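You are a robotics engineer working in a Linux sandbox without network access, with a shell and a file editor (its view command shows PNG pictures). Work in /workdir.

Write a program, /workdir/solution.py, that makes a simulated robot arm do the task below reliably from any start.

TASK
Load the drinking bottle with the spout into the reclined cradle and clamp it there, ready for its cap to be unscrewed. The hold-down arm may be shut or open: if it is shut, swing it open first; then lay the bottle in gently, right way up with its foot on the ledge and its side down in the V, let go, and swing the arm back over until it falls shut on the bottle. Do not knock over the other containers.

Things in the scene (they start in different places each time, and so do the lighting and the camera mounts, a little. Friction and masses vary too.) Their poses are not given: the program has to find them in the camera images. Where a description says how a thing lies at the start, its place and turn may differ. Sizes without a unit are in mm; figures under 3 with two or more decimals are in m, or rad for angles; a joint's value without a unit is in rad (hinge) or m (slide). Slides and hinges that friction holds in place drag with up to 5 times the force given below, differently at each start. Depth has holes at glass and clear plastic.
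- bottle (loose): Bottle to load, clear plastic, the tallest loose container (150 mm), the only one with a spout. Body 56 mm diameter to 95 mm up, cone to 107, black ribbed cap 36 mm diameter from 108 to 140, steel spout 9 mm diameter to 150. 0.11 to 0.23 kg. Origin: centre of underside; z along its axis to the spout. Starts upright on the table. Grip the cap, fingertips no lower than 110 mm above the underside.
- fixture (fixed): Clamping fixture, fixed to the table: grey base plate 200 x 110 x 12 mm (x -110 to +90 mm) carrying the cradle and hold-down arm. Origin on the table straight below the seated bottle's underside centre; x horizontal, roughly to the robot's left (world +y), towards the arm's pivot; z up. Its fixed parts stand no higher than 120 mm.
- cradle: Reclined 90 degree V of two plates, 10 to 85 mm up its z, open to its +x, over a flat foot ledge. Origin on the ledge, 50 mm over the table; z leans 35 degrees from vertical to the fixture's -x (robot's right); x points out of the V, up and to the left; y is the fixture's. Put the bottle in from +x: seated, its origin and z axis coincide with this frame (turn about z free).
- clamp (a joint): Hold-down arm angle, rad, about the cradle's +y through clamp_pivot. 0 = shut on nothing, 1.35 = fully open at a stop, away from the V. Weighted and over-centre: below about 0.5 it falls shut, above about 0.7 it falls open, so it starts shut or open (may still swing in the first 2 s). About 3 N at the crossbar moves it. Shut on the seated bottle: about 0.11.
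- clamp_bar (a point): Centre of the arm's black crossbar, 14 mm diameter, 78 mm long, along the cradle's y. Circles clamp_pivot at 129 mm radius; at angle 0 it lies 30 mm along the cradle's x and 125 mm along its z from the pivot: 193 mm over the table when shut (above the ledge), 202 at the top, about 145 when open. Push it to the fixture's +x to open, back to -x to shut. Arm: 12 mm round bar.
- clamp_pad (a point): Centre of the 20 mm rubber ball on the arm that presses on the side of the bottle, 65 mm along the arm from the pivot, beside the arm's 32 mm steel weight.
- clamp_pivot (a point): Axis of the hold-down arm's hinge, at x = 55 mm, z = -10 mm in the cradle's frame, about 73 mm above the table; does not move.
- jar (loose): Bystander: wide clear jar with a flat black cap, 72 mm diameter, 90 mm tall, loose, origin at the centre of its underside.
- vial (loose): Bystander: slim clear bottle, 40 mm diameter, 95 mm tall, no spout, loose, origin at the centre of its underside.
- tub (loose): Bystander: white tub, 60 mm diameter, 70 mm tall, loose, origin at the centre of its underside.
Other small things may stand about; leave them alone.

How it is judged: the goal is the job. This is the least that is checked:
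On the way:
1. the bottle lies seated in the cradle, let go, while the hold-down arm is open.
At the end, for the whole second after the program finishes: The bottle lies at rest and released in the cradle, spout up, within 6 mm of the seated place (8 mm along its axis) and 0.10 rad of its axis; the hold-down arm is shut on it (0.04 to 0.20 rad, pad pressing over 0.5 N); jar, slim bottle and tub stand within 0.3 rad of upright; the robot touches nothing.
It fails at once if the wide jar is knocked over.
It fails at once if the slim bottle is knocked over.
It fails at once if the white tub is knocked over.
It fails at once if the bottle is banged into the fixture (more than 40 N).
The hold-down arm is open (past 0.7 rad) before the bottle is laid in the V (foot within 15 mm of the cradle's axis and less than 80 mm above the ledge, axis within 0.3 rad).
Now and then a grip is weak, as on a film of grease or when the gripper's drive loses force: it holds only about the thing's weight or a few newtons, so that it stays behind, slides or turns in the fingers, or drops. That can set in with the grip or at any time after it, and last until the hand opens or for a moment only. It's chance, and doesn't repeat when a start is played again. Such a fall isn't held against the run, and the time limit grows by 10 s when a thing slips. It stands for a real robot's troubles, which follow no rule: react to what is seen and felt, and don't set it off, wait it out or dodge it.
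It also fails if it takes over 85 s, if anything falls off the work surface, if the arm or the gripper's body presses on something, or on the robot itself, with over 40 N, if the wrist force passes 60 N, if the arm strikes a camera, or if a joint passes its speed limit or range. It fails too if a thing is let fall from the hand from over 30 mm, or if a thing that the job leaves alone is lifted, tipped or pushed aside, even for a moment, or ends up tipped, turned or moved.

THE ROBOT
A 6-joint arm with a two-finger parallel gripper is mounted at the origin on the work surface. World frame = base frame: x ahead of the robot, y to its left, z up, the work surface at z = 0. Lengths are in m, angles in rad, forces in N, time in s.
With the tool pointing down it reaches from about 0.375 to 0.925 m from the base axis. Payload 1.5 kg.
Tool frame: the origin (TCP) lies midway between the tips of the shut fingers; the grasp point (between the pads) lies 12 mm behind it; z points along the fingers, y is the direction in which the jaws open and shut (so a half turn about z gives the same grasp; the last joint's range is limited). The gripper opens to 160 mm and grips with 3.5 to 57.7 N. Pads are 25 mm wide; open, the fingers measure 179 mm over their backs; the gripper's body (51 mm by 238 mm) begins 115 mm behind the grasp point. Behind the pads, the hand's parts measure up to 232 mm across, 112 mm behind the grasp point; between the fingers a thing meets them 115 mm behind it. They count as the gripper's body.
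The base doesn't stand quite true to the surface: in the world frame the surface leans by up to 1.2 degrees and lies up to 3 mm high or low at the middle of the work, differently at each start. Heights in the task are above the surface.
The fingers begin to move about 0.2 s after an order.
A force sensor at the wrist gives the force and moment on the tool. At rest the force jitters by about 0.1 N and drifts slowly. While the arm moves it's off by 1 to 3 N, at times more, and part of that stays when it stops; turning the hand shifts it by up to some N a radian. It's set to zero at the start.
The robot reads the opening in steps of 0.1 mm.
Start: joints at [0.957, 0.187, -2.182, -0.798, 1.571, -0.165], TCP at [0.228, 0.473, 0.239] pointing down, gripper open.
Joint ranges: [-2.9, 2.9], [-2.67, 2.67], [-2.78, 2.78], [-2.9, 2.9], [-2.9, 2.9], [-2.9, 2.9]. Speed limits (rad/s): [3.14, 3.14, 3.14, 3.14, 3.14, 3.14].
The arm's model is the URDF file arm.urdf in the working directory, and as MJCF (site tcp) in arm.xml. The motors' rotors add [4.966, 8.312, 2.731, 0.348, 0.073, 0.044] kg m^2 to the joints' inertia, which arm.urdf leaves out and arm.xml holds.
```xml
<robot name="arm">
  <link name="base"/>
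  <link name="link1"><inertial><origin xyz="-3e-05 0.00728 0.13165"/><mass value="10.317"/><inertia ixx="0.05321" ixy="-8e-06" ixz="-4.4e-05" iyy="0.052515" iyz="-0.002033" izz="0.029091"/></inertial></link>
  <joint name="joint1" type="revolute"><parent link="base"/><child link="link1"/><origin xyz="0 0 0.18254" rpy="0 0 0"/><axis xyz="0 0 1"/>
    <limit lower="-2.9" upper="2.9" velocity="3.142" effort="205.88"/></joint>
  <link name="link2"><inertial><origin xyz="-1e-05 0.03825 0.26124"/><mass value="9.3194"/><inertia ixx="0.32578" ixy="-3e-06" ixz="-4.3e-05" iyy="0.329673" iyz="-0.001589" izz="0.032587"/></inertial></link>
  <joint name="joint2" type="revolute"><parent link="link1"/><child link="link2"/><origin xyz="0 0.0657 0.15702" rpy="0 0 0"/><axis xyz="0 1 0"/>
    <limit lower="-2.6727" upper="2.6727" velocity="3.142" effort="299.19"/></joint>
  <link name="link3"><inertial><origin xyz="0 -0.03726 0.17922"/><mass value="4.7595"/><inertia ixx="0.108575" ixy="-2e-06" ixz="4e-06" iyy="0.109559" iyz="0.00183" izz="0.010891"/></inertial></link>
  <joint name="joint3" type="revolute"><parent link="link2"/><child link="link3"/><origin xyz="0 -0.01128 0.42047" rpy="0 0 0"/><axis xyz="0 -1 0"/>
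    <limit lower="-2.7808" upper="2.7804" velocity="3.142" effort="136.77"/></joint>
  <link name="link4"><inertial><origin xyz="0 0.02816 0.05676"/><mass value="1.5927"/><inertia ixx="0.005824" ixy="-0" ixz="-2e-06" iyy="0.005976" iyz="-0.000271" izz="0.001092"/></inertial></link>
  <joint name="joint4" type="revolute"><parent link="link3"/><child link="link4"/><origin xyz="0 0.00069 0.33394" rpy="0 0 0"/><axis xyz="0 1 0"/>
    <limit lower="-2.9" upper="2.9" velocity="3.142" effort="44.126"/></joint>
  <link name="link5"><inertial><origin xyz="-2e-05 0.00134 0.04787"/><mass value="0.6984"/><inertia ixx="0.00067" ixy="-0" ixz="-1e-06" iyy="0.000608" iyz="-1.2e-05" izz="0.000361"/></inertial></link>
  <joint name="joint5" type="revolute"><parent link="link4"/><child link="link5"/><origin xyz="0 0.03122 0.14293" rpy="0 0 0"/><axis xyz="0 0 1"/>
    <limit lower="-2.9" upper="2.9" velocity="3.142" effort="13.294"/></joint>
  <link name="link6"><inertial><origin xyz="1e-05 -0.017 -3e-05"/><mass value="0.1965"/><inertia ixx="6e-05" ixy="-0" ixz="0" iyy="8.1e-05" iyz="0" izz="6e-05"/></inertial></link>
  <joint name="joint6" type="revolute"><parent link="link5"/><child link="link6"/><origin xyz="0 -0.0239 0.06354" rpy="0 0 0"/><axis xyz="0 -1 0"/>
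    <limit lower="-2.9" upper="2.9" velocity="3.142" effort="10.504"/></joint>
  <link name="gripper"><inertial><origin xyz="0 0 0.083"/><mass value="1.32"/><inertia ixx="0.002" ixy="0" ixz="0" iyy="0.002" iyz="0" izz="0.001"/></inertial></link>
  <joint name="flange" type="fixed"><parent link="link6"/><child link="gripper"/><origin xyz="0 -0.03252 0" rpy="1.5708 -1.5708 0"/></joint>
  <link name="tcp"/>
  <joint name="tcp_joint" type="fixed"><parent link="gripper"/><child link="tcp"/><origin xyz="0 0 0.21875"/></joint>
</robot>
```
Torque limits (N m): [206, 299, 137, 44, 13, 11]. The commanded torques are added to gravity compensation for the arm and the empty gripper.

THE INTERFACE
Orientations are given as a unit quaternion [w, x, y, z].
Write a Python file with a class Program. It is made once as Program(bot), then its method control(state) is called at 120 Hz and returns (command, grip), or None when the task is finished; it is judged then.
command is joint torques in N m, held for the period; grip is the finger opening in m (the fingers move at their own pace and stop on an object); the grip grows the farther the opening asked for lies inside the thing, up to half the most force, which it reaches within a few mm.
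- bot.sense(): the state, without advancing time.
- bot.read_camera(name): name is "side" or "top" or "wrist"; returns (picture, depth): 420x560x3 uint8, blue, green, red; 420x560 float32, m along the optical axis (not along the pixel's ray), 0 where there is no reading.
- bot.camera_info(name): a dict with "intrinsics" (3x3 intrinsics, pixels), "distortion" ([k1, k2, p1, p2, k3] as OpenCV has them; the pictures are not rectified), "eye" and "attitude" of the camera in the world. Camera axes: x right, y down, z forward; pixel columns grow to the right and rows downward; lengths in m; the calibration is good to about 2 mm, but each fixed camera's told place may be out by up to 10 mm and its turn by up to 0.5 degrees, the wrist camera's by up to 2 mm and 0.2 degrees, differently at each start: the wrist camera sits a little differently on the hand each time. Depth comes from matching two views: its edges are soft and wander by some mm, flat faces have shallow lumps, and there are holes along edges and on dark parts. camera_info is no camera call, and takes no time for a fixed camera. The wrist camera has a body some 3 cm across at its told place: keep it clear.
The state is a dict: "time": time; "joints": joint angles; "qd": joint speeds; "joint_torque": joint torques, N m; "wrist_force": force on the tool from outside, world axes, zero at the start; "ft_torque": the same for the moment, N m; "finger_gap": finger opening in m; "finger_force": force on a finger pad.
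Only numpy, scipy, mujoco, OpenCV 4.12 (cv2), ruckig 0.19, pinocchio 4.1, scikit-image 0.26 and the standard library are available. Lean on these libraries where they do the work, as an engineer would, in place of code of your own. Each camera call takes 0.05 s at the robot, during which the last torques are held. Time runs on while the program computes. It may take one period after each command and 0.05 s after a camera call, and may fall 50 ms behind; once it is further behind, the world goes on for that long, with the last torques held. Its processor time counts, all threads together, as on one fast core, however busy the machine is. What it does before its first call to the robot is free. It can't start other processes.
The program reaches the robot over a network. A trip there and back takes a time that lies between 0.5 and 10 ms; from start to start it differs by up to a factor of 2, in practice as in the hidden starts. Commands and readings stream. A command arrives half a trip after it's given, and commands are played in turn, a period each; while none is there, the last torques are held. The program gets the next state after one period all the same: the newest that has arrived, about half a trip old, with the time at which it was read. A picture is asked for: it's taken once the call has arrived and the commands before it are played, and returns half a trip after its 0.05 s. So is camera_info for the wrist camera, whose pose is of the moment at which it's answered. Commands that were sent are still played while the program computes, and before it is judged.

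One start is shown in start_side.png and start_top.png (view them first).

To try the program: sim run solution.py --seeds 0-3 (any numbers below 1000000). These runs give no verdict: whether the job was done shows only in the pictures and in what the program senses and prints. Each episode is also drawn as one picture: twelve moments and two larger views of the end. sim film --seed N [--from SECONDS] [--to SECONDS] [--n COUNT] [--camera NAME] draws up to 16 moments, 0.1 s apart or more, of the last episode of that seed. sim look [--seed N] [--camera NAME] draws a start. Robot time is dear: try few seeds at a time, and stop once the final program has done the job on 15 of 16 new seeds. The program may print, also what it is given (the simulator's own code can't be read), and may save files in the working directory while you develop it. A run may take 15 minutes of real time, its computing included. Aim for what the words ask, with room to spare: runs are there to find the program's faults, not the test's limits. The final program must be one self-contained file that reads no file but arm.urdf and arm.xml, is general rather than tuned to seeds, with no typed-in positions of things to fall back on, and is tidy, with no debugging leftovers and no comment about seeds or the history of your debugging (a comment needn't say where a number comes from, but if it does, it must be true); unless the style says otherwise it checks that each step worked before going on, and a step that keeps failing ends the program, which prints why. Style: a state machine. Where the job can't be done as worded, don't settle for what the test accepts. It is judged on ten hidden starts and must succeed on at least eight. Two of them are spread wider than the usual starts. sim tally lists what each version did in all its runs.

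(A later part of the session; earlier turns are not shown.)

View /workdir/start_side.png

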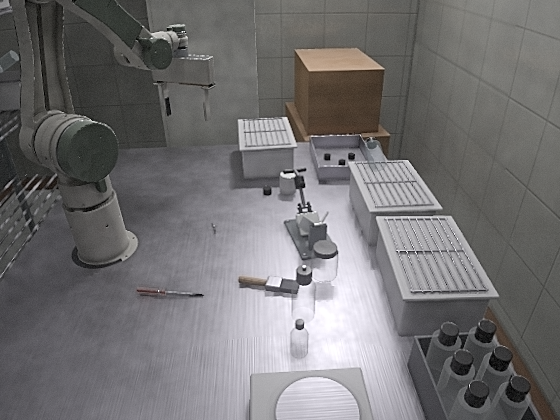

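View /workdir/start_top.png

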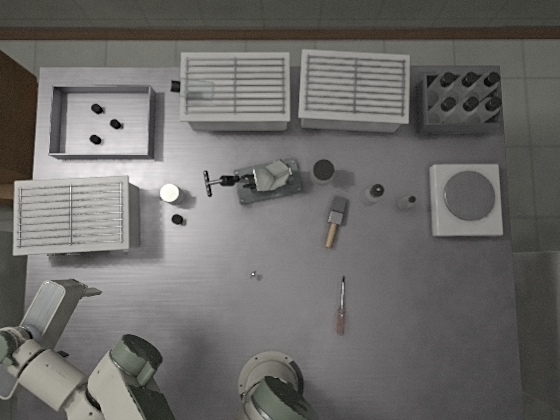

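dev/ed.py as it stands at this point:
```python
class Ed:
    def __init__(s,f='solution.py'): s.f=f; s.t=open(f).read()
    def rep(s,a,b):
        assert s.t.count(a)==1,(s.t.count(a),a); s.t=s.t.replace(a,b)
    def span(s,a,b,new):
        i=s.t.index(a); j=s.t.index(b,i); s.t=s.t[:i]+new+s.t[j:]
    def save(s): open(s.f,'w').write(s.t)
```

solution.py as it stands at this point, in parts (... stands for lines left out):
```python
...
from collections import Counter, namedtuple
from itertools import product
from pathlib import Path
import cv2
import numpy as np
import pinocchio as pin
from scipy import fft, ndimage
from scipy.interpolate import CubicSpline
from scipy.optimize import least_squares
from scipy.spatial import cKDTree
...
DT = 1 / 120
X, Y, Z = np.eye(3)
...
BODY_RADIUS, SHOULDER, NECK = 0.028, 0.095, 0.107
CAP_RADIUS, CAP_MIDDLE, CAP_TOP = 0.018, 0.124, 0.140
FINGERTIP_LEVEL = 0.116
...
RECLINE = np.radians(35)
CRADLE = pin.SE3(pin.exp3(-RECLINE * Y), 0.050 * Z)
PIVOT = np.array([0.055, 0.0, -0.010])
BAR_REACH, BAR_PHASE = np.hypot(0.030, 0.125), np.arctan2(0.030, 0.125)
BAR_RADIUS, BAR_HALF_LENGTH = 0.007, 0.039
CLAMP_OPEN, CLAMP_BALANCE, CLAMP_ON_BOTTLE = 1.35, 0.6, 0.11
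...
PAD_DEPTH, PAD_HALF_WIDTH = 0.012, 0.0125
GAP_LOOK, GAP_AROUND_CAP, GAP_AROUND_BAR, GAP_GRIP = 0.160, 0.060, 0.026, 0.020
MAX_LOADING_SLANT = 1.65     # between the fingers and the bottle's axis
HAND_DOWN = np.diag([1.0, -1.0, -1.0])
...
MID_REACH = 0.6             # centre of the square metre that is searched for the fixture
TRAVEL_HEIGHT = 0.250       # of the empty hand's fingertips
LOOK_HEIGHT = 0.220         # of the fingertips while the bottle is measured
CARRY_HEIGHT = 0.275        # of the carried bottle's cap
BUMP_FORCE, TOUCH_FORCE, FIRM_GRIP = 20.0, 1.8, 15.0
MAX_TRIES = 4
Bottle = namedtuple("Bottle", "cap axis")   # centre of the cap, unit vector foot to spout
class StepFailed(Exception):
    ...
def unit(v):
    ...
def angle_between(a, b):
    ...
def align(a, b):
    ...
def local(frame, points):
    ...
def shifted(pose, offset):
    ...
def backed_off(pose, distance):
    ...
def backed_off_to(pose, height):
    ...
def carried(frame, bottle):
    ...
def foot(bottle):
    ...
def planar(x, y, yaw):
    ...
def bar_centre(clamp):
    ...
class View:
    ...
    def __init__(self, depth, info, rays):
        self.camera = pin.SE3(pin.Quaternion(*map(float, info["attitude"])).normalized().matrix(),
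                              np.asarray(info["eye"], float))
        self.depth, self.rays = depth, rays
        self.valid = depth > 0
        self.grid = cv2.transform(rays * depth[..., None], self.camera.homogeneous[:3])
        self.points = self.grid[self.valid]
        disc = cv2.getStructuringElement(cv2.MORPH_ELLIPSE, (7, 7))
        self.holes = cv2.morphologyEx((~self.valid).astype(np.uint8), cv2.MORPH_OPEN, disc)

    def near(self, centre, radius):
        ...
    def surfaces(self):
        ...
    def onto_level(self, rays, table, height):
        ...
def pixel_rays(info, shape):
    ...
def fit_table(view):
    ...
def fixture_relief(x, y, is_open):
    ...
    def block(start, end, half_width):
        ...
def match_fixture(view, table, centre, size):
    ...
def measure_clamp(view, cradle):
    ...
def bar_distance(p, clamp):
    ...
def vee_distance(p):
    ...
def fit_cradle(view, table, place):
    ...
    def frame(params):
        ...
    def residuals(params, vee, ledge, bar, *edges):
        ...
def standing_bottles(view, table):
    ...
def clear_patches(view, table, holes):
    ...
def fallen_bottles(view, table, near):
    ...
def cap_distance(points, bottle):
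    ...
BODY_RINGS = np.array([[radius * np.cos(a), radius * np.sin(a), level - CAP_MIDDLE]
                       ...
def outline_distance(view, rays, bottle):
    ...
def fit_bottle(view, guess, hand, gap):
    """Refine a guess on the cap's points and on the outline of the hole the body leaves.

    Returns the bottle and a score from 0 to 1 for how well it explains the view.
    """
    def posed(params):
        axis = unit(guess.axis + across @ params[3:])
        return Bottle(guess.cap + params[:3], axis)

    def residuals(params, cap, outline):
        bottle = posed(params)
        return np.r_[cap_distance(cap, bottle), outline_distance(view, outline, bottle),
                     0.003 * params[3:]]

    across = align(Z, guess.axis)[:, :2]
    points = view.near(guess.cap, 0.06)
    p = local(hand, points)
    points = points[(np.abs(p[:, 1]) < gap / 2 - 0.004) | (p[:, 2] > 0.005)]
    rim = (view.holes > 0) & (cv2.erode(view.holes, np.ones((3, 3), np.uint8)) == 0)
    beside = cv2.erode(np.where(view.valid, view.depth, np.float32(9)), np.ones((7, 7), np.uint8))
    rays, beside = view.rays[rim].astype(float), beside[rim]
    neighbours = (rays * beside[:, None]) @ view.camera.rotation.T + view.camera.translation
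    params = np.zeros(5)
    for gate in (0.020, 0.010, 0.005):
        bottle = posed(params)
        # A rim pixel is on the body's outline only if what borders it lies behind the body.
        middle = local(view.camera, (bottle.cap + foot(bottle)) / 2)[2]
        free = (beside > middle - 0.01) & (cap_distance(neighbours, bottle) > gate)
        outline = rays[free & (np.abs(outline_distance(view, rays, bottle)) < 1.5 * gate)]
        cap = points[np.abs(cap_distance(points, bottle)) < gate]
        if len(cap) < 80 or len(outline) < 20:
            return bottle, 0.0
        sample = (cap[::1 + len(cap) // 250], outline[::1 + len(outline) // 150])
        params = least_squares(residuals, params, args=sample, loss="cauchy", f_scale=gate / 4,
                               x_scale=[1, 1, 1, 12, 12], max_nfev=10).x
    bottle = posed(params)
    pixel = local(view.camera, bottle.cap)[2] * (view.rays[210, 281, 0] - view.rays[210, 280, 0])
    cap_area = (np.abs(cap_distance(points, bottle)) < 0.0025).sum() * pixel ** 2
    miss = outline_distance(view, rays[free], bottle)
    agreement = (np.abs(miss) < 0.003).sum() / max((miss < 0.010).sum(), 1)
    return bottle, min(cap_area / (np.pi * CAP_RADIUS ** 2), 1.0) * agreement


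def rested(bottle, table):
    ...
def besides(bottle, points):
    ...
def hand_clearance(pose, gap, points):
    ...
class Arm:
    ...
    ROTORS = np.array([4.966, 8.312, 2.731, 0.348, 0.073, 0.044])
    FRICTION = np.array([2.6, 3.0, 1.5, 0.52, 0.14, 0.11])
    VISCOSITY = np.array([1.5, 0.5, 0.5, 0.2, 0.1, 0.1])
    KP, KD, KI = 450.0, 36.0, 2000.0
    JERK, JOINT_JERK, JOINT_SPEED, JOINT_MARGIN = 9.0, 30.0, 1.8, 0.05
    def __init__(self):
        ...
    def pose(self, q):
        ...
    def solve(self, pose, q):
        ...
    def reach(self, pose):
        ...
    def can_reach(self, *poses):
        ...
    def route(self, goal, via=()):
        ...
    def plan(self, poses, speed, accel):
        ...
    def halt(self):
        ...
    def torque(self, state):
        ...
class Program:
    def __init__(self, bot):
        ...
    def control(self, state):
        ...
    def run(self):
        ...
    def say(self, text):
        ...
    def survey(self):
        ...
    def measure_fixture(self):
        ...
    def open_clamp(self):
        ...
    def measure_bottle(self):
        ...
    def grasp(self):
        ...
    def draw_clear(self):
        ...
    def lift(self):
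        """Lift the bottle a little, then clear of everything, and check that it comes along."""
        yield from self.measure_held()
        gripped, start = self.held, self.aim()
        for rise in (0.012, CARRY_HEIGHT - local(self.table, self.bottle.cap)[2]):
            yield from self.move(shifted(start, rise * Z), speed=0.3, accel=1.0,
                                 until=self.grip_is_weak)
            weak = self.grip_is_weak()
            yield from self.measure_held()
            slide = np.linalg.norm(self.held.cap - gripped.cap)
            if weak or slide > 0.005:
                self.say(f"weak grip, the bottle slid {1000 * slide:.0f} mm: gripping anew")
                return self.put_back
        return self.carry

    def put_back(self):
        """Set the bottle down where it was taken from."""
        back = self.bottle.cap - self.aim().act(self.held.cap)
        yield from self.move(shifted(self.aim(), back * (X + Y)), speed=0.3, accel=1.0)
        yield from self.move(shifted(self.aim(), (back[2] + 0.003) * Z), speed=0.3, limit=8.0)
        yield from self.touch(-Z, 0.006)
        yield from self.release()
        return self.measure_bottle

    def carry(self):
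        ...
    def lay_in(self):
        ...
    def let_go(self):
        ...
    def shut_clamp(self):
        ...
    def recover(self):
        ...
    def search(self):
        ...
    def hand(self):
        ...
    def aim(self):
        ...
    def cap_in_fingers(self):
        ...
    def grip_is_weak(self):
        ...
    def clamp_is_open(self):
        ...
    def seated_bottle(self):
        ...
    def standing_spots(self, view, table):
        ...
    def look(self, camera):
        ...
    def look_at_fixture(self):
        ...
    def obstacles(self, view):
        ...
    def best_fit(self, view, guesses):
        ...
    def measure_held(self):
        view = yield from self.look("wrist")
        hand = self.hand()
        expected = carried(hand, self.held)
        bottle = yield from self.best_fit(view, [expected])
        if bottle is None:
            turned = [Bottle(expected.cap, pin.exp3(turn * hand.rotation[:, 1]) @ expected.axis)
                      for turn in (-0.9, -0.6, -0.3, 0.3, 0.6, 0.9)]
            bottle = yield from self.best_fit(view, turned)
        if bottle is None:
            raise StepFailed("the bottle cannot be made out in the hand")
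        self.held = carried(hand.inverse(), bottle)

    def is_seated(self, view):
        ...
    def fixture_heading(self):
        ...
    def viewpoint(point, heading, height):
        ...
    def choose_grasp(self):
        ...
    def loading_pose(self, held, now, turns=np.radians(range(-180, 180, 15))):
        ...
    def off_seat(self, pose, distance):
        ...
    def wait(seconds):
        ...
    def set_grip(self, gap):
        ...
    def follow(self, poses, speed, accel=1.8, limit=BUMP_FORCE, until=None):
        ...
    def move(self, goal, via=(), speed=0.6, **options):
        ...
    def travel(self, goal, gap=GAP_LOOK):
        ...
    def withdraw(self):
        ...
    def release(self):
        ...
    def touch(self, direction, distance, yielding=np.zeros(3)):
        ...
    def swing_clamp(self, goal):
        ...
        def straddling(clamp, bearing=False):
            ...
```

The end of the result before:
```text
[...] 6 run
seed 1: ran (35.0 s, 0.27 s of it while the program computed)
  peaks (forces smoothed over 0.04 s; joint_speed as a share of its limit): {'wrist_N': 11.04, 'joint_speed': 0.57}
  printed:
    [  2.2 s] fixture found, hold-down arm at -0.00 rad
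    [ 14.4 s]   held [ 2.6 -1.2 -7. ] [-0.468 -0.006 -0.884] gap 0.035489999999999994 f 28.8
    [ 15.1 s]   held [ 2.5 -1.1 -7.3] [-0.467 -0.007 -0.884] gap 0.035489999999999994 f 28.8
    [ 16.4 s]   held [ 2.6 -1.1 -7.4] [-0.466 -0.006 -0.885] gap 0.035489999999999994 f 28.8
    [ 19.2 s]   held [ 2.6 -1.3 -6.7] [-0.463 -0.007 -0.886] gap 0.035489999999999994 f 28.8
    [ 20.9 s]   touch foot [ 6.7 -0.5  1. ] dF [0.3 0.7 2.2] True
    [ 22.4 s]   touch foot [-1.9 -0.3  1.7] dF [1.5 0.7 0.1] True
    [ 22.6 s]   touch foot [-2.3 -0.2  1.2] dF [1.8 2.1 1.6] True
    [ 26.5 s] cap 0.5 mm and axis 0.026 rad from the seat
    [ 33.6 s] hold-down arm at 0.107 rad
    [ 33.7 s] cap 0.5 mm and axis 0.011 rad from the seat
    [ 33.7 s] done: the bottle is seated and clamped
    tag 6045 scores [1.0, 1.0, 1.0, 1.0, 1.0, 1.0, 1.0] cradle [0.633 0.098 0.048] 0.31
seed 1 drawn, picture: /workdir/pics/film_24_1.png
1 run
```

```bash
cd /workdir; PYTHONPATH=dev python3 - <<'E'
from ed import Ed
e=Ed()
e.span('        back = self.bottle.cap - self.aim()','        yield from self.touch(-Z, 0.006)','''        down = shifted(self.grasp_pose, self.bottle.cap - self.grasp_pose.act(self.held.cap))
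        height = (self.aim().translation - down.translation)[2]
        yield from self.move(shifted(down, height * Z), speed=0.3, accel=1.0)
        yield from self.move(shifted(down, 0.003 * Z), speed=0.3, limit=8.0)
''')
e.rep('''        yield from self.measure_held()
        seat = self.loading_pose''','''        gripped = self.held
        yield from self.measure_held()
        if self.grip_is_weak():     # the bottle sags in the fingers, and the V will right it
            self.held = Bottle(self.held.cap, gripped.axis)
        seat = self.loading_pose''')
e.rep('''        self.held = carried(hand.inverse(), bottle)
''','''        slide = np.linalg.norm(bottle.cap - expected.cap)
        if slide > 0.003:
            self.say(f"the bottle has shifted {1000 * slide:.0f} mm in the fingers")
        self.held = carried(hand.inverse(), bottle)
''')
e.rep('''            slide = np.linalg.norm(self.held.cap - gripped.cap)
            if weak or slide > 0.005:
                self.say(f"weak grip, the bottle slid {1000 * slide:.0f} mm: gripping anew")
''','''            if weak or np.linalg.norm(self.held.cap - gripped.cap) > 0.005:
                self.say("the grip is weak: gripping anew")
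''')
e.save()
E
cat > dev/weak.py <<'E'

_B2=Program
class Program(_B2):
    on=None
    def carry(s):
        if s.on is None: s.on=True
        return (yield from super().carry())
    def control(s,st):
        r=super().control(st)
        if r is not None and s.on:
            if r[1]>.04: s.on=False
            else: return r[0],.0355
        return r
E
cat solution.py dev/tail.py dev/weak.py > dev/runw.py; sim run dev/runw.py --seeds 1; awk 'length>100{print FILENAME": "FNR}' solution.py; sed -n '/^# -* state machine/,$p' solution.py
```

```text
seed 1: ran (33.52 s, 0.27 s of it while the program computed)
  peaks (forces smoothed over 0.04 s; joint_speed as a share of its limit): {'wrist_N': 8.37, 'joint_speed': 0.37}
  printed:
    [  2.2 s] fixture found, hold-down arm at -0.01 rad
    [ 13.9 s]   held [-0.2 -0.9 -8. ] [ 0.004 -0.003 -1.   ] gap 0.035489999999999994 f 28.8
    [ 14.6 s]   held [ 0.2 -1.3 -8.1] [ 0.009 -0.008 -1.   ] gap 0.035489999999999994 f 28.8
    [ 15.8 s]   held [-0.1 -1.  -8.3] [ 0.006 -0.005 -1.   ] gap 0.035489999999999994 f 28.8
    [ 18.7 s]   held [-0.1 -1.1 -7.7] [ 0.01  -0.009 -1.   ] gap 0.03575 f 10.6
    [ 20.4 s]   touch foot [ 6.5 -0.6  0.6] dF [0.7 0.2 2.6] True
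    [ 21.6 s]   touch foot [ 1.2 -0.7  1.2] dF [ 2.   0.8 -0.3] True
    [ 21.8 s]   touch foot [ 0.9 -0.3  0.7] dF [-0.1 -0.2  2.1] True
    [ 25.1 s] cap 0.8 mm and axis 0.028 rad from the seat
    [ 32.1 s] hold-down arm at 0.106 rad
    [ 32.2 s] cap 0.8 mm and axis 0.020 rad from the seat
    [ 32.2 s] done: the bottle is seated and clamped
    tag 6045 scores [0.98, 0.97, 0.96, 0.94, 0.99, 1.0, 1.0] cradle [0.633 0.098 0.048] 0.32
seed 1 drawn, picture: /workdir/pics/film_25_1.png
1 run
# ----------------------------------------------------------------------- state machine

class Program:
    def __init__(self, bot):
        self.bot, self.arm = bot, Arm()
        self.machine = self.run()
        self.state = None
        self.force = np.zeros(3)        # wrist force, smoothed
        self.grip = GAP_LOOK
        self.resting = False            # the next torques will be held over a camera call
        self.rays = {}
        self.home = None
        self.first_survey = None
        self.table = self.cradle = self.clamp = None
        self.around_fixture = None      # points that the hand must keep clear of when loading
        self.around_bottle = None       # and when gripping
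        self.spot = None                # where to look for the bottle
        self.bottle = None              # in the world, as last measured
        self.grasp_pose = None
        self.held = None                # the bottle in the hand's frame, while it is gripped

    def control(self, state):
        self.state = state
        self.force = self.force + 0.2 * (state["wrist_force"] - self.force)
        if self.home is None:
            self.arm.target = np.array(state["joints"])
            self.home = self.hand()
        try:
            next(self.machine)
        except StopIteration:
            return None
        return (self.arm.mean_torque.copy() if self.resting else self.arm.torque(state)), self.grip

    def run(self):
        """Run the states in turn. One that fails leads to recover; too many tries end it."""
        visits, reason = Counter(), "it had no effect"
        step = self.survey
        while step is not None:
            name = step.__name__
            visits[name] += 1
            if visits[name] > MAX_TRIES:
                self.say(f"giving up after {MAX_TRIES} tries of {name}; last, {reason}")
                return
            try:
                step = yield from step()
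            except StepFailed as failure:
                reason = f"{name} failed: {failure}"
                self.say(reason)
                step = self.recover
        self.say("done: the bottle is seated and clamped")

    def say(self, text):
        print(f"[{self.state['time']:5.1f} s] {text}")

    # States.

    def survey(self):
        """Find the fixture and the bottle roughly, in the fixed cameras."""
        view = yield from self.look("top")
        table = fit_table(view)
        self.table = table
        self.cradle = table * planar(*match_fixture(view, table, MID_REACH * X, 256)) * CRADLE
        spots = self.standing_spots(view, table)
        if not spots:
            side = yield from self.look("side")
            spots = self.standing_spots(side, fit_table(side))
        if not spots:
            raise StepFailed("no upright bottle is in view")
        self.spot, self.first_survey = spots[0], view
        return self.measure_fixture

    def measure_fixture(self):
        view = yield from self.look_at_fixture()
        table = fit_table(view)
        cradle = fit_cradle(view, table, match_fixture(view, table, self.cradle.translation, 128))
        clamp, previous = measure_clamp(view, cradle), np.inf
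        while 0.1 < clamp < CLAMP_OPEN - 0.1 and abs(clamp - previous) > 0.015:    # still swinging?
            yield from self.wait(0.4)
            view = yield from self.look("wrist")
            clamp, previous = measure_clamp(view, cradle), clamp
        self.table, self.cradle, self.clamp = table, cradle, clamp
        self.say(f"fixture found, hold-down arm at {self.clamp:.2f} rad")
        return self.measure_bottle if self.clamp_is_open() else self.open_clamp

    def open_clamp(self):
        yield from self.swing_clamp(CLAMP_OPEN)
        view = yield from self.look_at_fixture()
        self.clamp = measure_clamp(view, self.cradle)
        if not self.clamp_is_open():
            raise StepFailed(f"the hold-down arm stays at {self.clamp:.2f} rad")
        return self.measure_bottle

    def measure_bottle(self):
        """Measure the bottle from close by, however it stands or lies, and choose a grasp."""
        yield from self.travel(self.viewpoint(self.spot, self.fixture_heading(), LOOK_HEIGHT))
        view = yield from self.look("wrist")
        standing = [bottle for bottle in standing_bottles(view, self.table)
                    if np.linalg.norm((bottle.cap - self.spot)[:2]) < 0.07]
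        self.bottle = yield from self.best_fit(view, standing)
        if self.bottle is None or angle_between(self.bottle.axis, Z) > 0.1:
            guesses = [Bottle(self.spot, Z), self.seated_bottle(), *standing,
                       *fallen_bottles(view, self.table, self.spot)]
            self.bottle = yield from self.best_fit(view, guesses)
        if self.bottle is None:
            raise StepFailed("the wrist camera does not see the bottle")
        self.bottle = rested(self.bottle, self.table)
        self.around_bottle = besides(self.bottle, self.obstacles(view))
        self.grasp_pose = self.choose_grasp()
        return self.grasp

    def grasp(self):
        self.grip = GAP_AROUND_CAP
        yield from self.move(backed_off_to(self.grasp_pose, LOOK_HEIGHT))
        yield from self.set_grip(GAP_AROUND_CAP)
        yield from self.move(self.grasp_pose, speed=0.2, limit=10.0)
        yield from self.set_grip(GAP_GRIP)
        if abs(self.state["finger_gap"] - 2 * CAP_RADIUS) > 0.004:
            raise StepFailed(f"the fingers shut to {1000 * self.state['finger_gap']:.0f} mm")
        self.held = carried(self.hand().inverse(), self.bottle)
        slant = angle_between(self.held.axis, -Z)
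        return self.lift if slant < MAX_LOADING_SLANT else self.draw_clear

    def draw_clear(self):
        """Draw a bottle that lies hemmed in away from tall things, to grip it better."""
        points, (cap, axis) = self.around_bottle, self.bottle
        things, tall = cKDTree(points[:, :2]), cKDTree(points[points[:, 2] > 0.08, :2])
        spine = (cap - np.outer(np.linspace(0, 0.11, 8), axis))[:, :2]
        needed = np.minimum(things.query(spine)[0] - 0.002, BODY_RADIUS + 0.012)
        shifts = [reach * np.array([np.cos(bearing), np.sin(bearing)]) for reach, bearing
                  in product((0.03, 0.05, 0.08, 0.11), np.radians(range(0, 360, 15)))]
        shifts = [shift for shift in shifts if all(
            np.all(things.query(spine + u * shift)[0] > needed) for u in (0.25, 0.5, 0.75, 1))]
        if not shifts:
            self.held = None
            raise StepFailed("the bottle is hemmed in on all sides")
        shift = max(shifts, key=lambda shift: min(tall.query(cap[:2] + shift)[0], 0.12))
        yield from self.move(shifted(self.aim(), 0.005 * Z))
        yield from self.move(shifted(self.aim(), np.r_[shift, 0]), speed=0.15, limit=8.0)
        yield from self.touch(-Z, 0.008)
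        yield from self.release()
        self.spot = self.spot + np.r_[shift, 0]
        return self.measure_bottle

    def lift(self):
        """Lift the bottle a little, then clear of everything, and check that it comes along."""
        yield from self.measure_held()
        gripped, start = self.held, self.aim()
        for rise in (0.012, CARRY_HEIGHT - local(self.table, self.bottle.cap)[2]):
            yield from self.move(shifted(start, rise * Z), speed=0.3, accel=1.0,
                                 until=self.grip_is_weak)
            weak = self.grip_is_weak()
            yield from self.measure_held()
            if weak or np.linalg.norm(self.held.cap - gripped.cap) > 0.005:
                self.say("the grip is weak: gripping anew")
                return self.put_back
        return self.carry

    def put_back(self):
        """Set the bottle down where it was taken from."""
        down = shifted(self.grasp_pose, self.bottle.cap - self.grasp_pose.act(self.held.cap))
        height = (self.aim().translation - down.translation)[2]
        yield from self.move(shifted(down, height * Z), speed=0.3, accel=1.0)
        yield from self.move(shifted(down, 0.003 * Z), speed=0.3, limit=8.0)
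        yield from self.touch(-Z, 0.006)
        yield from self.release()
        return self.measure_bottle

    def carry(self):
        """Recline the bottle above the cradle and lower it to the mouth of the V."""
        rise = CARRY_HEIGHT - local(self.table, self.aim().act(self.held.cap))[2]
        if rise > 0.010:
            yield from self.move(shifted(self.aim(), rise * Z), speed=0.3, accel=1.0)
        seat = self.loading_pose(self.held, self.aim().rotation)
        if seat is None:
            self.say("the cradle cannot be reached with this grip: gripping anew")
            return self.put_back
        yield from self.move(self.off_seat(seat, 0.080), speed=0.45, accel=1.0, limit=12.0)
        yield from self.move(self.off_seat(seat, 0.030), speed=0.2, limit=8.0)
        return self.lay_in

    def lay_in(self):
        """See how the bottle sits in the hand, then feel for the ledge and for the V."""
        out, side, up = self.cradle.rotation.T
        gripped = self.held
        yield from self.measure_held()
        if self.grip_is_weak():     # the bottle sags in the fingers, and the V will right it
            self.held = Bottle(self.held.cap, gripped.axis)
        seat = self.loading_pose(self.held, self.aim().rotation, turns=[0.0])
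        if seat is None or angle_between(self.aim().rotation @ self.held.axis, up) > 0.25:
            raise StepFailed("the bottle has turned in the fingers")
        yield from self.move(self.off_seat(seat, 0.007), speed=0.08, limit=8.0)
        on_ledge = yield from self.touch(-up, 0.015)
        yield from self.move(shifted(self.aim(), 0.001 * up))
        in_vee = yield from self.touch(-out, 0.016, yielding=side)
        if not (on_ledge or in_vee):
            raise StepFailed("the cradle cannot be felt")
        yield from self.touch(-up, 0.002)
        return self.let_go

    def let_go(self):
        yield from self.release()
        view = yield from self.look_at_fixture()
        if not (yield from self.is_seated(view)):
            raise StepFailed("the bottle is not seated")
        self.clamp = measure_clamp(view, self.cradle)
        return self.shut_clamp

    def shut_clamp(self):
        yield from self.swing_clamp(CLAMP_ON_BOTTLE)
        view = yield from self.look_at_fixture()
        self.clamp = measure_clamp(view, self.cradle)
        self.say(f"hold-down arm at {self.clamp:.3f} rad")
        if abs(self.clamp - CLAMP_ON_BOTTLE) > 0.06:
            raise StepFailed("the hold-down arm is not down on the bottle")
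        if not (yield from self.is_seated(view)):
            raise StepFailed("the bottle has left its seat")
        return None

    def recover(self):
        """Get the hand clear, see how things stand and take the job up from there."""
        yield from self.wait(0.3)
        if self.first_survey is None:
            return self.survey
        if self.held is not None and self.cap_in_fingers():
            return self.carry
        if self.grip == GAP_GRIP:
            yield from self.release()
        elif self.grip != GAP_LOOK:
            yield from self.withdraw()
        if self.clamp is None:
            return self.measure_fixture
        view = yield from self.look_at_fixture()
        self.clamp = measure_clamp(view, self.cradle)
        if (yield from self.is_seated(view)):
            return self.shut_clamp
        return self.search

    def search(self):
        """Move out of the top camera's way and find where the bottle has come to rest."""
        yield from self.travel(self.home)
        previous = None
        for _ in range(20):
            view = yield from self.look("top")
            table = fit_table(view)
            known = cv2.dilate(self.first_survey.holes, np.ones((3, 3), np.uint8))
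            labels, _ = ndimage.label(view.holes)
            changed = np.bincount(labels[view.holes > known], minlength=labels.max() + 1) > 60
            spots = [p.mean(axis=0) for p in clear_patches(view, table, changed[labels])]
            spots += self.standing_spots(view, table)
            if not spots:
                raise StepFailed("the bottle is nowhere to be seen")
            if previous is not None and np.linalg.norm(spots[0] - previous) < 0.004:
                self.spot = spots[0]
                return self.measure_bottle if self.clamp_is_open() else self.open_clamp
            previous = spots[0]
            yield from self.wait(0.2)
        raise StepFailed("the bottle does not come to rest")

    # Measurements.

    def hand(self):
        return self.arm.pose(np.asarray(self.state["joints"]))

    def aim(self):
        return self.arm.pose(self.arm.target)

    def cap_in_fingers(self):
        return self.state["finger_gap"] > GAP_GRIP + 0.003

    def grip_is_weak(self):
        return self.state["finger_force"] < FIRM_GRIP

    def clamp_is_open(self):
        return self.clamp > CLAMP_OPEN - 0.15

    def seated_bottle(self):
        return carried(self.cradle, Bottle(CAP_MIDDLE * Z, Z))

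    def standing_spots(self, view, table):
        """Caps of upright bottles. The hold-down arm's weight looks like one and is left out."""
        caps = [bottle.cap for bottle in standing_bottles(view, table)]
        arm = self.cradle.act((PIVOT + 2 * bar_centre(CLAMP_OPEN)) / 3)
        return [cap for cap in caps if np.linalg.norm((cap - arm)[:2]) > 0.07]

    def look(self, camera):
        yield from self.wait(0.15)
        self.resting = True
        yield
        _, depth = self.bot.read_camera(camera)
        info = self.bot.camera_info(camera)
        self.resting = False
        if camera not in self.rays:
            self.rays[camera] = pixel_rays(info, depth.shape)
        return View(depth, info, self.rays[camera])

    def look_at_fixture(self):
        yield from self.travel(
            self.viewpoint(self.cradle.translation, self.fixture_heading(), TRAVEL_HEIGHT))
        view = yield from self.look("wrist")
        self.around_fixture = self.obstacles(view)
        return view

    def obstacles(self, view):
        """Points of a wrist view on things that stand on the table."""
        points = view.surfaces()[::7]
        return points[(local(self.hand(), points)[:, 2] > 0.01)
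                      & (local(self.table, points)[:, 2] > 0.006)]

    def best_fit(self, view, guesses):
        """The refined guess that explains the view best, or None if none does."""
        best, best_score = None, 0.45
        for guess in guesses:
            bottle, score = fit_bottle(view, guess, self.hand(), self.state["finger_gap"])
            above_table = local(self.table, bottle.cap)[2] > CAP_RADIUS - 0.004
            if score > best_score and above_table:
                best, best_score = bottle, score
            yield from self.wait(0.05)
        return best

    def measure_held(self):
        view = yield from self.look("wrist")
        hand = self.hand()
        expected = carried(hand, self.held)
        bottle = yield from self.best_fit(view, [expected])
        if bottle is None:
            turned = [Bottle(expected.cap, pin.exp3(turn * hand.rotation[:, 1]) @ expected.axis)
                      for turn in (-0.9, -0.6, -0.3, 0.3, 0.6, 0.9)]
            bottle = yield from self.best_fit(view, turned)
        if bottle is None:
            raise StepFailed("the bottle cannot be made out in the hand")
        slide = np.linalg.norm(bottle.cap - expected.cap)
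        if slide > 0.003:
            self.say(f"the bottle has shifted {1000 * slide:.0f} mm in the fingers")
        self.held = carried(hand.inverse(), bottle)

    def is_seated(self, view):
        seat = self.seated_bottle()
        bottle = yield from self.best_fit(view, [seat])
        if bottle is None:
            return False
        cap = (bottle.cap - seat.cap) @ self.cradle.rotation
        out, side, _ = local(self.cradle, foot(bottle))
        lean = angle_between(bottle.axis, seat.axis)
        self.say(f"cap {1000 * np.linalg.norm(cap):.1f} mm and axis {lean:.3f} rad from the seat")
        # The clear foot is seen poorly, but the V lets it be off only outwards or sideways.
        return np.abs(cap).max() < 0.005 and out < 0.004 and abs(side) < 0.005 and lean < 0.08

    # Choice of poses.

    def fixture_heading(self):
        """The hand's turn about the vertical that has the jaws along the fixture's x."""
        across = -self.cradle.rotation[:, 1]
        return np.arctan2(across[1], across[0])

    @staticmethod
    def viewpoint(point, heading, height):
        """A hand pose from which the wrist camera looks down on a point."""
        rotation = pin.exp3(heading * Z) @ HAND_DOWN
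        return pin.SE3(rotation, np.r_[point[:2], height] - 0.03 * rotation[:, 0])

    def choose_grasp(self):
        """A reachable grip on the cap with room for the hand, along the axis if possible."""
        cap, axis = self.bottle
        if angle_between(axis, Z) < 0.75:
            along = align(-Z, -axis) @ pin.exp3(self.fixture_heading() * Z) @ HAND_DOWN
            options = [along @ pin.exp3(turn * Z) @ pin.exp3(-slant * Y)
                       for slant, turn in product((0, 0.5), (0, -0.8, 0.8, -1.57, 1.57))]
        else:
            jaw, options = unit(np.cross(Z, axis)), []
            for tilt, roll, flip in product((0.45, 0.2, 0, -0.2, -0.4), (0, 0.15, -0.15), (1, -1)):
                down = np.c_[np.cross(flip * jaw, -Z), flip * jaw, -Z]
                options.append(pin.exp3(roll * axis) @ pin.exp3(tilt * jaw) @ down)
        best, best_room = None, 0.002
        for rotation in options:
            slant = angle_between(-rotation[:, 2], axis)
            level = FINGERTIP_LEVEL + PAD_DEPTH * np.cos(slant) + PAD_HALF_WIDTH * np.sin(slant)
            level = min(level, CAP_TOP - 0.010)
            pose = pin.SE3(rotation, cap + (level - CAP_MIDDLE) * axis + PAD_DEPTH * rotation[:, 2])
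            room = hand_clearance(pose, GAP_AROUND_CAP, self.around_bottle)
            if room <= best_room or not self.arm.can_reach(pose, backed_off_to(pose, LOOK_HEIGHT)):
                continue
            held = carried(pose.inverse(), self.bottle)
            if slant >= MAX_LOADING_SLANT or self.loading_pose(held, rotation) is not None:
                best, best_room = pose, room
                if room > 0.007:
                    break
        if best is None:
            raise StepFailed("there is no way to get the fingers to the cap")
        return best

    def loading_pose(self, held, now, turns=np.radians(range(-180, 180, 15))):
        """The hand pose that seats a held bottle, from the hand's present rotation, or None.

        The turn about the bottle's axis is free: take a small one that keeps the hand high.
        """
        seat = self.seated_bottle()
        points = besides(self.bottle, self.around_fixture)
        options = []
        for turn in turns:
            rotation = pin.exp3(turn * seat.axis) @ align(now @ held.axis, seat.axis) @ now
            tilt = angle_between(rotation[:, 2], -Z)
            options.append((abs(turn) + 6 * tilt,
                            pin.SE3(rotation, seat.cap - rotation @ held.cap)))
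        for _, pose in sorted(options, key=lambda option: option[0]):
            if (self.arm.can_reach(pose, backed_off(pose, 0.06), self.off_seat(pose, 0.080))
                    and hand_clearance(pose, GAP_AROUND_CAP, points) > 0.012):
                return pose
        return None

    def off_seat(self, pose, distance):
        """A pose moved out of the V and up from the ledge by the same distance."""
        return shifted(pose, distance * self.cradle.rotation @ (X + Z))

    # Movements.

    @staticmethod
    def wait(seconds):
        for _ in range(round(seconds / DT)):
            yield

    def set_grip(self, gap):
        """Order an opening and wait until the fingers are there or have stopped."""
        self.grip = gap
        gaps = []
        while abs(self.state["finger_gap"] - gap) > 0.002 and len(gaps) < 3 / DT:
            gaps.append(self.state["finger_gap"])
            if len(gaps) > 0.45 / DT and np.ptp(gaps[-18:]) < 0.0003:
                break
            yield

    def follow(self, poses, speed, accel=1.8, limit=BUMP_FORCE, until=None):
        """Pass through poses. Brake on a bump, on losing the bottle, or when until() holds."""
        path, duration = self.arm.plan(poses, speed, accel)
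        force_before = self.force
        t, pace, braking, failure = 0.0, 1.0, False, None
        while t < 1 and pace > 0:
            t = min(t + pace * DT / duration, 1.0)
            u = t ** 3 * (10 - 15 * t + 6 * t ** 2)
            rate = 30 * t ** 2 * (1 - t) ** 2 * pace / duration
            velocity = path(u, 1) * rate
            self.arm.accel = (velocity - self.arm.speed) / DT
            self.arm.target, self.arm.speed = path(u), velocity
            yield
            if np.linalg.norm(self.force - force_before) > limit:
                failure = "the hand met something in its way"
            elif self.held is not None and not self.cap_in_fingers():
                failure = "the bottle slipped out of the fingers"
            if not braking and (failure or (until and until())):
                braking = max(np.abs(velocity).max() / 8.0, 2 * DT)
            if braking:
                pace -= DT / braking
        self.arm.halt()
        if failure:
            self.arm.target = np.array(self.state["joints"])
            raise StepFailed(failure)

    def move(self, goal, via=(), speed=0.6, **options):
        yield from self.follow(self.arm.route(goal, via), speed, **options)

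    def travel(self, goal, gap=GAP_LOOK):
        """Take the empty hand over the top of everything to a goal, and set its opening."""
        start = self.aim()
        if start.translation[2] < TRAVEL_HEIGHT - 0.025:
            yield from self.move(shifted(start, (TRAVEL_HEIGHT - start.translation[2]) * Z))
        self.grip = gap
        over = np.r_[goal.translation[:2], max(goal.translation[2], TRAVEL_HEIGHT)]
        yield from self.move(goal, via=[over] if over[2] > goal.translation[2] + 0.04 else [])
        yield from self.set_grip(gap)

    def withdraw(self):
        """Back the hand off along its fingers."""
        start = self.aim()
        height = max(start.translation[2] + 0.035, 0.17)
        yield from self.move(backed_off_to(start, height), speed=0.25)

    def release(self):
        self.held = None
        yield from self.set_grip(GAP_AROUND_CAP)
        yield from self.withdraw()

    def touch(self, direction, distance, yielding=np.zeros(3)):
        """Creep on until the bottle meets something, giving way along one axis. True if it did."""
        speed, give = 0.008, 0.004      # m/s, and m/s per N
        yield from self.wait(0.12)
        free, pose, met = self.force, self.aim(), False
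        for _ in range(round(distance / speed / DT)):
            felt = self.force - free
            met = -felt @ direction > TOUCH_FORCE or np.linalg.norm(felt) > 3 * TOUCH_FORCE
            if met or not self.cap_in_fingers():
                break
            sideways = felt @ yielding - np.clip(felt @ yielding, -0.5, 0.5)
            pose = shifted(pose, (speed * direction + give * sideways * yielding) * DT)
            joints = self.arm.solve(pose, self.arm.target)
            if joints is None:
                break
            self.arm.target, self.arm.speed = joints, (joints - self.arm.target) / DT
            yield
        self.arm.halt()
        if met:
            self.arm.target = np.array(self.state["joints"])
        return met

    def swing_clamp(self, goal):
        """Straddle one end of the crossbar loosely and lead it along its arc.

        One finger pushes it over centre, and it falls the rest of the way against the other.
        """
        def straddling(clamp, bearing=False):
            tilt = lean * (clamp + BAR_PHASE - RECLINE)
            rotation = (pin.exp3(tilt * self.cradle.rotation[:, 1])
                        @ pin.exp3(self.fixture_heading() * Z) @ HAND_DOWN)
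            play = (GAP_AROUND_BAR / 2 - BAR_RADIUS) * np.tanh((clamp - CLAMP_BALANCE) / 0.15)
            bar = self.cradle.act(bar_centre(clamp) + 0.028 * Y)
            return pin.SE3(rotation, bar + rotation @ [0, play if bearing else 0, 0.015])

        lean = 0.3      # share of the arm's slope that the hand takes on, if it can
        ends = [backed_off(straddling(clamp), distance)
                for clamp, distance in product((self.clamp, goal), (-0.01, 0.05))]
        if not self.arm.can_reach(*ends):
            lean = 0.0
        start = straddling(self.clamp)
        before = backed_off(start, 0.045)
        above = shifted(before, (TRAVEL_HEIGHT - before.translation[2]) * Z)
        yield from self.travel(above, GAP_AROUND_BAR)
        yield from self.move(start, via=[before.translation] * 2, speed=0.2, limit=10.0)
        arc = [straddling(clamp, bearing=True) for clamp in np.linspace(self.clamp, goal, 25)]
        yield from self.move(arc[0])
        yield from self.follow(arc[1:], speed=0.15)
        yield from self.move(straddling(goal))
        yield from self.withdraw()
```

```bash
cd /workdir; PYTHONPATH=dev python3 - <<'E'
from ed import Ed
e=Ed()
e.rep('0.003 * Z), speed=0.3, limit=8.0)','0.003 * Z), speed=0.3, accel=1.0, limit=8.0)')
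e.span('        over = np.r_[goal','        yield from self.set_grip(gap)','        yield from self.move(goal)\n')
e.rep('[2] * (view.rays[210, 281, 0] - view.rays[210, 280, 0])','[2] / view.focal')
e.rep('self.depth, self.rays = depth, rays','self.depth, self.rays, self.focal = depth, rays, info["intrinsics"][0][0]')
e.rep('''    def measure_fixture(self):
''','''    def measure_fixture(self):
        """Measure the table, the cradle and the hold-down arm from close by."""
''')
e.save()
E
sim run solution.py --seeds 100-103; sim run solution.py --seeds 104-107
```

```text
seed 100: ran (26.37 s, 0.33 s of it while the program computed)
  peaks (forces smoothed over 0.04 s; joint_speed as a share of its limit): {'wrist_N': 4.92, 'joint_speed': 0.37}
  printed:
    [  2.0 s] fixture found, hold-down arm at 1.35 rad
    [ 17.8 s] cap 0.5 mm and axis 0.024 rad from the seat
    [ 24.9 s] hold-down arm at 0.113 rad
    [ 25.1 s] cap 0.3 mm and axis 0.020 rad from the seat
    [ 25.1 s] done: the bottle is seated and clamped
seed 101: ran (33.37 s, 0.3 s of it while the program computed)
  peaks (forces smoothed over 0.04 s; joint_speed as a share of its limit): {'wrist_N': 5.97, 'joint_speed': 0.42}
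  printed:
    [  2.3 s] fixture found, hold-down arm at -0.01 rad
    [ 24.9 s] cap 0.6 mm and axis 0.029 rad from the seat
    [ 31.9 s] hold-down arm at 0.110 rad
    [ 32.1 s] cap 0.5 mm and axis 0.035 rad from the seat
    [ 32.1 s] done: the bottle is seated and clamped
seed 102: ran (25.7 s, 0.31 s of it while the program computed)
  peaks (forces smoothed over 0.04 s; joint_speed as a share of its limit): {'wrist_N': 5.73, 'joint_speed': 0.41}
  printed:
    [  2.4 s] fixture found, hold-down arm at 1.36 rad
    [ 17.3 s] cap 0.4 mm and axis 0.028 rad from the seat
    [ 24.3 s] hold-down arm at 0.103 rad
    [ 24.4 s] cap 0.4 mm and axis 0.002 rad from the seat
    [ 24.4 s] done: the bottle is seated and clamped
seed 103: ran (26.27 s, 0.33 s of it while the program computed)
  peaks (forces smoothed over 0.04 s; joint_speed as a share of its limit): {'wrist_N': 6.17, 'joint_speed': 0.44}
  printed:
    [  2.1 s] fixture found, hold-down arm at 1.35 rad
    [ 17.8 s] cap 0.6 mm and axis 0.037 rad from the seat
    [ 24.9 s] hold-down arm at 0.106 rad
    [ 25.0 s] cap 0.7 mm and axis 0.038 rad from the seat
    [ 25.0 s] done: the bottle is seated and clamped
seed 100 drawn, picture: /workdir/pics/film_29_100.png
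seed 101 drawn, picture: /workdir/pics/film_29_101.png
seed 102 drawn, picture: /workdir/pics/film_29_102.png
seed 103 drawn, picture: /workdir/pics/film_29_103.png
4 run
seed 104: ran (32.57 s, 0.31 s of it while the program computed)
  peaks (forces smoothed over 0.04 s; joint_speed as a share of its limit): {'wrist_N': 5.24, 'joint_speed': 0.4}
  printed:
    [  2.1 s] fixture found, hold-down arm at -0.01 rad
    [ 24.2 s] cap 1.2 mm and axis 0.031 rad from the seat
    [ 31.2 s] hold-down arm at 0.098 rad
    [ 31.3 s] cap 1.1 mm and axis 0.029 rad from the seat
    [ 31.3 s] done: the bottle is seated and clamped
seed 105: ran (26.6 s, 0.31 s of it while the program computed)
  peaks (forces smoothed over 0.04 s; joint_speed as a share of its limit): {'wrist_N': 5.43, 'joint_speed': 0.4}
  printed:
    [  2.0 s] fixture found, hold-down arm at 1.35 rad
    [ 18.2 s] cap 0.9 mm and axis 0.034 rad from the seat
    [ 25.2 s] hold-down arm at 0.103 rad
    [ 25.3 s] cap 1.0 mm and axis 0.027 rad from the seat
    [ 25.3 s] done: the bottle is seated and clamped
seed 106: ran (33.41 s, 0.31 s of it while the program computed)
  peaks (forces smoothed over 0.04 s; joint_speed as a share of its limit): {'wrist_N': 5.84, 'joint_speed': 0.45}
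  printed:
    [  2.9 s] fixture found, hold-down arm at 0.54 rad
    [ 24.9 s] cap 0.6 mm and axis 0.025 rad from the seat
    [ 32.0 s] hold-down arm at 0.106 rad
    [ 32.1 s] cap 0.6 mm and axis 0.015 rad from the seat
    [ 32.1 s] done: the bottle is seated and clamped
seed 107: ran (33.17 s, 0.31 s of it while the program computed)
  peaks (forces smoothed over 0.04 s; joint_speed as a share of its limit): {'wrist_N': 7.5, 'joint_speed': 0.5}
  printed:
    [  2.2 s] fixture found, hold-down arm at -0.00 rad
    [ 24.5 s] cap 1.1 mm and axis 0.029 rad from the seat
    [ 31.8 s] hold-down arm at 0.119 rad
    [ 31.9 s] cap 0.7 mm and axis 0.011 rad from the seat
    [ 31.9 s] done: the bottle is seated and clamped
seed 104 drawn, picture: /workdir/pics/film_33_104.png
seed 105 drawn, picture: /workdir/pics/film_33_105.png
seed 106 drawn, picture: /workdir/pics/film_33_106.png
seed 107 drawn, picture: /workdir/pics/film_33_107.png
4 run
```

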